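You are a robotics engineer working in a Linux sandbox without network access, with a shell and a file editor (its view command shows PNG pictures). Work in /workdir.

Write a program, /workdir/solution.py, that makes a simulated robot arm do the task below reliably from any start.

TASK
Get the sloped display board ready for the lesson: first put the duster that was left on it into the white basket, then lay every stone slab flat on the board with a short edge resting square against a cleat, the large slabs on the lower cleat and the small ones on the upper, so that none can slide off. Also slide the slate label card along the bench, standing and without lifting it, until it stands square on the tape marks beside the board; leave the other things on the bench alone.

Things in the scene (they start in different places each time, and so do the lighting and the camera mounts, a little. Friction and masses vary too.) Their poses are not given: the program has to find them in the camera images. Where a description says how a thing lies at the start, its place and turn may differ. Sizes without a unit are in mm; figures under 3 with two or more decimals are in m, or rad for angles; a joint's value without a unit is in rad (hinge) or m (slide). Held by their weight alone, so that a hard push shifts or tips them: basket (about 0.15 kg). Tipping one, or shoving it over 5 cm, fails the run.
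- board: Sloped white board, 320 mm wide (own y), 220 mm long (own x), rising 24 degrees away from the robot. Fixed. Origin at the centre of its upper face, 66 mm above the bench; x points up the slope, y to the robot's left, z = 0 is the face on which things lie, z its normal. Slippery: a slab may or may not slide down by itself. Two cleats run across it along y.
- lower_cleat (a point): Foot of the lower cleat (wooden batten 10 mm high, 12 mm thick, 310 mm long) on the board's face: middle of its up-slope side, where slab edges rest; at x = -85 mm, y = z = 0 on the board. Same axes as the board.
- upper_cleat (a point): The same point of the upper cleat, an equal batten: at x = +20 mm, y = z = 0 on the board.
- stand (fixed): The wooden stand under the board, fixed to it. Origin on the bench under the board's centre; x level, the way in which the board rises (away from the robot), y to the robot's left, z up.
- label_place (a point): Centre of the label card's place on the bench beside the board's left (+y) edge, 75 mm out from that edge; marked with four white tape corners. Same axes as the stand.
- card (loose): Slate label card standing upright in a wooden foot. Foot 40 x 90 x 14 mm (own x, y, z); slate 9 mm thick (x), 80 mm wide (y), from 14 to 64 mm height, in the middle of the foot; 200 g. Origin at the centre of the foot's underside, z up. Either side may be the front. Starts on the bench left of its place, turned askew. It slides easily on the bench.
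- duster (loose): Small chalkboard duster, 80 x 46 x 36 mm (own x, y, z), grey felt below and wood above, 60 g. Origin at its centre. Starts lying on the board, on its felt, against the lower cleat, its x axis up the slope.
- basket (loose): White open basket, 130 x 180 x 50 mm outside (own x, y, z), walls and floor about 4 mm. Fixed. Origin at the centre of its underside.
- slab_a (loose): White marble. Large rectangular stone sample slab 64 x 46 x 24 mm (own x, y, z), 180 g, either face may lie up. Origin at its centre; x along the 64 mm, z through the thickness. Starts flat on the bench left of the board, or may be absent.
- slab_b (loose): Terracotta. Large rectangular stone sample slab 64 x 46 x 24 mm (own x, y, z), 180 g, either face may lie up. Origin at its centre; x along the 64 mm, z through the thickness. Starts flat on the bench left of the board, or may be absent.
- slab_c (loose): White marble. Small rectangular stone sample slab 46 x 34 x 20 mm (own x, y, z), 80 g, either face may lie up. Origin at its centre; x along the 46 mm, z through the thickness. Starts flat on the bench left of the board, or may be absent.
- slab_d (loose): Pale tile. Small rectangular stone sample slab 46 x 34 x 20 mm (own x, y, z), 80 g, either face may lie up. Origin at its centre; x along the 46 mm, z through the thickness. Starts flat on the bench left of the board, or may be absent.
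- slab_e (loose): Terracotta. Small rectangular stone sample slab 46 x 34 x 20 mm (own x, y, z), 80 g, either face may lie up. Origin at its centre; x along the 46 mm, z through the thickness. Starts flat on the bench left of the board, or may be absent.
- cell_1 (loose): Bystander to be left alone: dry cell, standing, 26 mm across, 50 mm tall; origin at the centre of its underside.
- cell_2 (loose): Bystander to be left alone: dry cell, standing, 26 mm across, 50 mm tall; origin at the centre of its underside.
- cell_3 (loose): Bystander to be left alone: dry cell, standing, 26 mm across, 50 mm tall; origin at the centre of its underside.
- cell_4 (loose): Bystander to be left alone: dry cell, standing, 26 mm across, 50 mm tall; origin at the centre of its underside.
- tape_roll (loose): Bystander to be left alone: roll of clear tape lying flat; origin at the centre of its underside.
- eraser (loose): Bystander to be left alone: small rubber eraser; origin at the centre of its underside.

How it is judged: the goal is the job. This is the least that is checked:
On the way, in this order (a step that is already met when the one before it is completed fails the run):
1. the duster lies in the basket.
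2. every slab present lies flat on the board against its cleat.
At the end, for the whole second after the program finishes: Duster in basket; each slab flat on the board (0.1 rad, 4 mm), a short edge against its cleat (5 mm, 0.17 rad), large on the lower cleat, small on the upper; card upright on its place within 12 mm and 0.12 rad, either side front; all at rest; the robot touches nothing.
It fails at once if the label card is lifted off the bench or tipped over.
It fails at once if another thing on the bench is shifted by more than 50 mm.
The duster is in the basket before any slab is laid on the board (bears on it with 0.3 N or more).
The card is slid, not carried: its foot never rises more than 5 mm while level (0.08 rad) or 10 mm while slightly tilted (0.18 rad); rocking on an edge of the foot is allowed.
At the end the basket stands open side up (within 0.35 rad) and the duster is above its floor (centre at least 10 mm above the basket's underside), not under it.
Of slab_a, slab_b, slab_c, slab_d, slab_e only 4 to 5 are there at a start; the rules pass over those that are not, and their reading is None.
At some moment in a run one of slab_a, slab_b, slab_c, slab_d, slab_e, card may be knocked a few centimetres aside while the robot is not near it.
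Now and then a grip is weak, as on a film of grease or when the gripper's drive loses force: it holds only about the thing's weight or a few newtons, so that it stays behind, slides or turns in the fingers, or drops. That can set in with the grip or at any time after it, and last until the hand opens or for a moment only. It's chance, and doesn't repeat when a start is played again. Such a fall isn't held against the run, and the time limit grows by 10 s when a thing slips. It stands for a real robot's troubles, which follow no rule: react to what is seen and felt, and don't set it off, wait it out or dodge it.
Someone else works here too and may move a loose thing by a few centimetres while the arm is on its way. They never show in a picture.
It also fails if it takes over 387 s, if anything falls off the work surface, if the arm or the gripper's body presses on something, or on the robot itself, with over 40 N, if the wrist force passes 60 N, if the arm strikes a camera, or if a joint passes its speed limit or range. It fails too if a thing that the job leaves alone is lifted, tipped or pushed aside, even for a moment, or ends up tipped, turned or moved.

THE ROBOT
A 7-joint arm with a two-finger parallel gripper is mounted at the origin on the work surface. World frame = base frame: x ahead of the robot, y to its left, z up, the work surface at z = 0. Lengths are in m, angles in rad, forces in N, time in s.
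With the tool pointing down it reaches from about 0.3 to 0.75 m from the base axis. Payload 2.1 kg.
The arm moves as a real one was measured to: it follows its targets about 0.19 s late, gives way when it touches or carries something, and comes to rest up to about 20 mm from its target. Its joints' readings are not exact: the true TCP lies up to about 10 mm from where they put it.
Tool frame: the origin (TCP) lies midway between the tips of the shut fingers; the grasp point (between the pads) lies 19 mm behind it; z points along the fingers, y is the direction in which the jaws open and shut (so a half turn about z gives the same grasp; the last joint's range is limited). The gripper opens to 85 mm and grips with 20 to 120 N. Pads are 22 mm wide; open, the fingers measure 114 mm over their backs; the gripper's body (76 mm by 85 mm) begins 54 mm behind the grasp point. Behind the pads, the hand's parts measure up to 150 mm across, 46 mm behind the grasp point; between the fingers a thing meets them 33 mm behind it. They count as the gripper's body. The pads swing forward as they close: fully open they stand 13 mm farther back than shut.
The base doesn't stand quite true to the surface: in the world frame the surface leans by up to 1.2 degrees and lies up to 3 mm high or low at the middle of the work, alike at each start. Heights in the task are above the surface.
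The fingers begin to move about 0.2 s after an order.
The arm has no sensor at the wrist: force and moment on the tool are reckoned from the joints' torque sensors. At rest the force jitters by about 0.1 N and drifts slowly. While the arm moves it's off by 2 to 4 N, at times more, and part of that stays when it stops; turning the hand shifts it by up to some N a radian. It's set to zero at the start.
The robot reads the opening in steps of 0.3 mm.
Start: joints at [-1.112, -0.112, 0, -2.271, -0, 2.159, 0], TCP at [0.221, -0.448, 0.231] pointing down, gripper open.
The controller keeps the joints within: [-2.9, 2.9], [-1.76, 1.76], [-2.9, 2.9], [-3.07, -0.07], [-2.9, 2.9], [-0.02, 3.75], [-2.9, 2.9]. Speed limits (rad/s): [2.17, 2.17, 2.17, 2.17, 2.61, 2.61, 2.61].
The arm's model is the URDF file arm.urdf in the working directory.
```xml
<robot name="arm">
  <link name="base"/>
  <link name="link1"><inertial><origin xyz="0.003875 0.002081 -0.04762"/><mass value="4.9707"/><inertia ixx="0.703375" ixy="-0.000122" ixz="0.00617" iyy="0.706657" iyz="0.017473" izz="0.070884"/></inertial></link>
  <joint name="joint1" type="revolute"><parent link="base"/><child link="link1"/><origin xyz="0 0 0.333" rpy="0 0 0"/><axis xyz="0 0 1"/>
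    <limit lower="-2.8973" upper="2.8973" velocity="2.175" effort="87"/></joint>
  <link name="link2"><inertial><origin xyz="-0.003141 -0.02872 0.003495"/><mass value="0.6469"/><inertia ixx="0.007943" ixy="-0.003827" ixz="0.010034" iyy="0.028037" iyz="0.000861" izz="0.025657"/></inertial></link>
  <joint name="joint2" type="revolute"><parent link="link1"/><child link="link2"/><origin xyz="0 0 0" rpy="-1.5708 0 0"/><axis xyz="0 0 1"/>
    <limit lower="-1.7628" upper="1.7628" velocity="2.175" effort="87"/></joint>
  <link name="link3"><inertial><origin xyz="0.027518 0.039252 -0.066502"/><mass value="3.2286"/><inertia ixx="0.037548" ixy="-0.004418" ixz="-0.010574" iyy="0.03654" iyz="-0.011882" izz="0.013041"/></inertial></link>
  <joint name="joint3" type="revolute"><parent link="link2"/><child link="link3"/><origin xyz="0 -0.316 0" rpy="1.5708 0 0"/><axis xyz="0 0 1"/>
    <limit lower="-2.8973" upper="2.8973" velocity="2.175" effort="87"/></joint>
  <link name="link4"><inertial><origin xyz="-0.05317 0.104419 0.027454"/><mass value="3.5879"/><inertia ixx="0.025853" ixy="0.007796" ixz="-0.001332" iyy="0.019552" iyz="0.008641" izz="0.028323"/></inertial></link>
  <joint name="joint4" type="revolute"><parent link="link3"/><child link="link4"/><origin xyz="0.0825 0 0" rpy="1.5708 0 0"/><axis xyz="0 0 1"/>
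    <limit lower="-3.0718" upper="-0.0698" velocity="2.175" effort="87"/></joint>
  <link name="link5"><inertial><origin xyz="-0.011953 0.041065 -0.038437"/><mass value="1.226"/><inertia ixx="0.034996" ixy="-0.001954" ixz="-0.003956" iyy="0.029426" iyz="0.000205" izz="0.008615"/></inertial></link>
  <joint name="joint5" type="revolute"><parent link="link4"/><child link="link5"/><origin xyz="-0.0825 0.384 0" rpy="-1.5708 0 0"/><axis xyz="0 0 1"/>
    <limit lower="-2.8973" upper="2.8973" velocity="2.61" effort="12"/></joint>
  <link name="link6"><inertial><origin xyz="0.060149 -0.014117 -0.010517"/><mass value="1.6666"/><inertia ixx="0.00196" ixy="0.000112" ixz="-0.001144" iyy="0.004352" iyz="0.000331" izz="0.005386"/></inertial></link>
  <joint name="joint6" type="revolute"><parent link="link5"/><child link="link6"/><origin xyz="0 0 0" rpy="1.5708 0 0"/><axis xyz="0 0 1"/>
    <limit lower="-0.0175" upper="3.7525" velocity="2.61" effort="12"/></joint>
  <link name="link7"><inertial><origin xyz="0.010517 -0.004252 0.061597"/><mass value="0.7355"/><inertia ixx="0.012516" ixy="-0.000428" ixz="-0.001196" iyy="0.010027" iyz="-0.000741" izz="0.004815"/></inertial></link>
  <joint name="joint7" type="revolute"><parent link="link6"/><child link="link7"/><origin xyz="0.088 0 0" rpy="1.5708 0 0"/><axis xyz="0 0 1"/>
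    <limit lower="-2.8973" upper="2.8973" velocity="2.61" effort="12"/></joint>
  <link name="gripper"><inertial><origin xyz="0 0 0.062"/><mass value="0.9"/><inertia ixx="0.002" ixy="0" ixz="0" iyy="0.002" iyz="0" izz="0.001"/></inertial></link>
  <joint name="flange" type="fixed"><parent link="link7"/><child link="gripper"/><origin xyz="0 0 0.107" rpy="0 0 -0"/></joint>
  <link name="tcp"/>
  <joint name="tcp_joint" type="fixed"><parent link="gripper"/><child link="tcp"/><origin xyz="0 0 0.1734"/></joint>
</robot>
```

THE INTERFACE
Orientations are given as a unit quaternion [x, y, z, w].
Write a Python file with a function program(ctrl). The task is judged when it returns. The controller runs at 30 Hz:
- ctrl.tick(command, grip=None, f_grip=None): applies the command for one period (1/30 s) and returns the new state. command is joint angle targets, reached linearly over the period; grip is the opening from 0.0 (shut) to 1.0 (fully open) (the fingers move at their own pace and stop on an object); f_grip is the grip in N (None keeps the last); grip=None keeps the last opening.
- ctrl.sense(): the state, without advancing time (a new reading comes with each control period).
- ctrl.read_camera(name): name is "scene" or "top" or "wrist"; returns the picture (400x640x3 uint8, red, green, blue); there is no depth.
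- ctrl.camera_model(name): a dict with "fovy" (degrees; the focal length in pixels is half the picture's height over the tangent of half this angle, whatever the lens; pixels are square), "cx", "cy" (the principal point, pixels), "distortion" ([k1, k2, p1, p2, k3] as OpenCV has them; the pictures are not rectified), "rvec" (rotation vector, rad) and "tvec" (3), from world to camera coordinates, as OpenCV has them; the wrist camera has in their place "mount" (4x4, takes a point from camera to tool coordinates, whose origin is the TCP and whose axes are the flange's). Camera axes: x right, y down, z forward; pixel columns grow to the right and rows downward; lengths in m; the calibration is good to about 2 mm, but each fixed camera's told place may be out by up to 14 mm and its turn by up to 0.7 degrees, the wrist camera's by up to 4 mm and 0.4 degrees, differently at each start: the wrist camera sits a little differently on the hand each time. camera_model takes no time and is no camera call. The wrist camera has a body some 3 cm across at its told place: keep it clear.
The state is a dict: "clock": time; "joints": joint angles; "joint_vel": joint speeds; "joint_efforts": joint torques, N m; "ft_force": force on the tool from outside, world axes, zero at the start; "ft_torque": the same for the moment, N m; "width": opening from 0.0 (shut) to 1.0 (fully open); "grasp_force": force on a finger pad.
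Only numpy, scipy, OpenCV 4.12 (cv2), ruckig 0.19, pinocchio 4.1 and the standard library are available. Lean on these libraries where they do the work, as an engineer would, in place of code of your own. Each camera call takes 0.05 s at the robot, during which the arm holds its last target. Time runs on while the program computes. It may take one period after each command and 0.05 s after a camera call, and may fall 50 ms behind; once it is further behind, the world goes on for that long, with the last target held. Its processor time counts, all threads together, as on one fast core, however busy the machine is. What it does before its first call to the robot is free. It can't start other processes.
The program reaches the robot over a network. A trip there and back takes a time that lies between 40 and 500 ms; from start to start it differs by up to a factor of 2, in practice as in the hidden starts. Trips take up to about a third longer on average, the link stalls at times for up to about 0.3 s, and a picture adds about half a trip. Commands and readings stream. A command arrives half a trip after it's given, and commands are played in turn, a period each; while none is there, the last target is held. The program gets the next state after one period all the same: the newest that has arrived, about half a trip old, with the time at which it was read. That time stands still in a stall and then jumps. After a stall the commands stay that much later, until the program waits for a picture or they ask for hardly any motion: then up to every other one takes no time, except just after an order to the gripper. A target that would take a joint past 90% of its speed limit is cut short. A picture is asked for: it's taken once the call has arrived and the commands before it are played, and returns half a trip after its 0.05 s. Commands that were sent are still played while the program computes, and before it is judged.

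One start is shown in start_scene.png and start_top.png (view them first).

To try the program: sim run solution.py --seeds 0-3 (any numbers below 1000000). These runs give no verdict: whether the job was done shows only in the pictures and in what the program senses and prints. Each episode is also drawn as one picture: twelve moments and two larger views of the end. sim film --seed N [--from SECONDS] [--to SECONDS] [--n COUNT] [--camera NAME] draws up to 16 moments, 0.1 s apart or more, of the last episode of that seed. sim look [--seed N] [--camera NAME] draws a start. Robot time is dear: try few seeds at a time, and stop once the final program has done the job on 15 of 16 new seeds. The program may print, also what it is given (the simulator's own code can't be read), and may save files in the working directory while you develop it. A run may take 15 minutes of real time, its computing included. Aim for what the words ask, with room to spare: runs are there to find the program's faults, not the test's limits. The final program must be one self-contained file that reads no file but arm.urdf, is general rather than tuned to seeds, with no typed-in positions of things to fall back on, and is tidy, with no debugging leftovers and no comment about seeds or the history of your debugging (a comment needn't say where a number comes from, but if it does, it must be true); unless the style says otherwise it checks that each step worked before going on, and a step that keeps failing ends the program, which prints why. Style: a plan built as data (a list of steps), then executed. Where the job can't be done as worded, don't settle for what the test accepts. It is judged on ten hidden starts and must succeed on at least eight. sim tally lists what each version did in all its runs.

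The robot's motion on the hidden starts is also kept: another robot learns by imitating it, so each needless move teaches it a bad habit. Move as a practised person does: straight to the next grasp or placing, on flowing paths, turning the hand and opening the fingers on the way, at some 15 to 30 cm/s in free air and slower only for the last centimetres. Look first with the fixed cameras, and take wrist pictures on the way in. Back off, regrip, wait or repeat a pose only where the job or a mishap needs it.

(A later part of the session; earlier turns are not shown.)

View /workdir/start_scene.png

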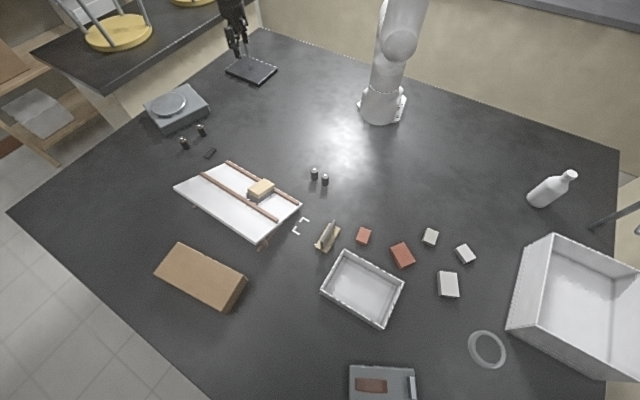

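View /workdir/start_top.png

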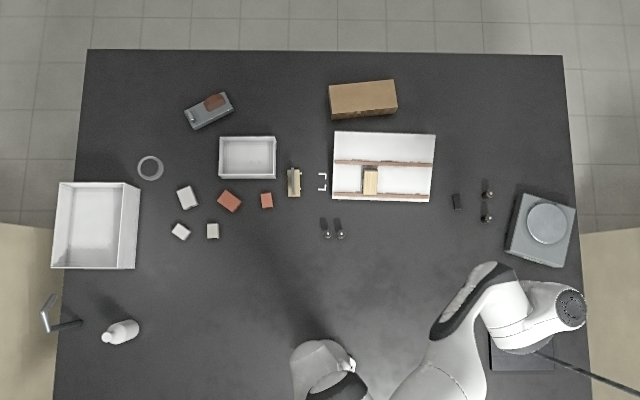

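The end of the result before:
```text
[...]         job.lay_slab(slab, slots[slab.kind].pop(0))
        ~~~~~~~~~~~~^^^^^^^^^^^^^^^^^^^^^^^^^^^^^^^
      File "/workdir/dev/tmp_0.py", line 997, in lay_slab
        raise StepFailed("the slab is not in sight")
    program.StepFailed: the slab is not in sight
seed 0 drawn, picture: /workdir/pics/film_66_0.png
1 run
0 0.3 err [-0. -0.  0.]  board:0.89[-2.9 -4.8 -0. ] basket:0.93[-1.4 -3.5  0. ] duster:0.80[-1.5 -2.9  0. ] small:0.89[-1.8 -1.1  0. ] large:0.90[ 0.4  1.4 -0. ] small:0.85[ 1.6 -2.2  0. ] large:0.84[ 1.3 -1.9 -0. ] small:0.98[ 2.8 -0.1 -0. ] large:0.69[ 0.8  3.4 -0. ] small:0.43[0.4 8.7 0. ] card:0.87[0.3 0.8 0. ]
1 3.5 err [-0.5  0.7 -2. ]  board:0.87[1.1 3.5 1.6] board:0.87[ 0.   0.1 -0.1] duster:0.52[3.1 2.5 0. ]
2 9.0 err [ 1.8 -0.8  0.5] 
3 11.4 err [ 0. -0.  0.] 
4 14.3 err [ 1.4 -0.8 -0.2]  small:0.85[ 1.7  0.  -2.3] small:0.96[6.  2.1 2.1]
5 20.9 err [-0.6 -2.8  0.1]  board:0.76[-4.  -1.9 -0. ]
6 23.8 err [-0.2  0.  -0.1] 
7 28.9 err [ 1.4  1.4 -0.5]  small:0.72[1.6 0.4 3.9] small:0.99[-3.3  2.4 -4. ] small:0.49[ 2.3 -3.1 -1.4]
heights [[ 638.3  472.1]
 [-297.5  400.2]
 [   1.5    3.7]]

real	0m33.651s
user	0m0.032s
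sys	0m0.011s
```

View /workdir/pics/v0.png

View /workdir/pics/p.png

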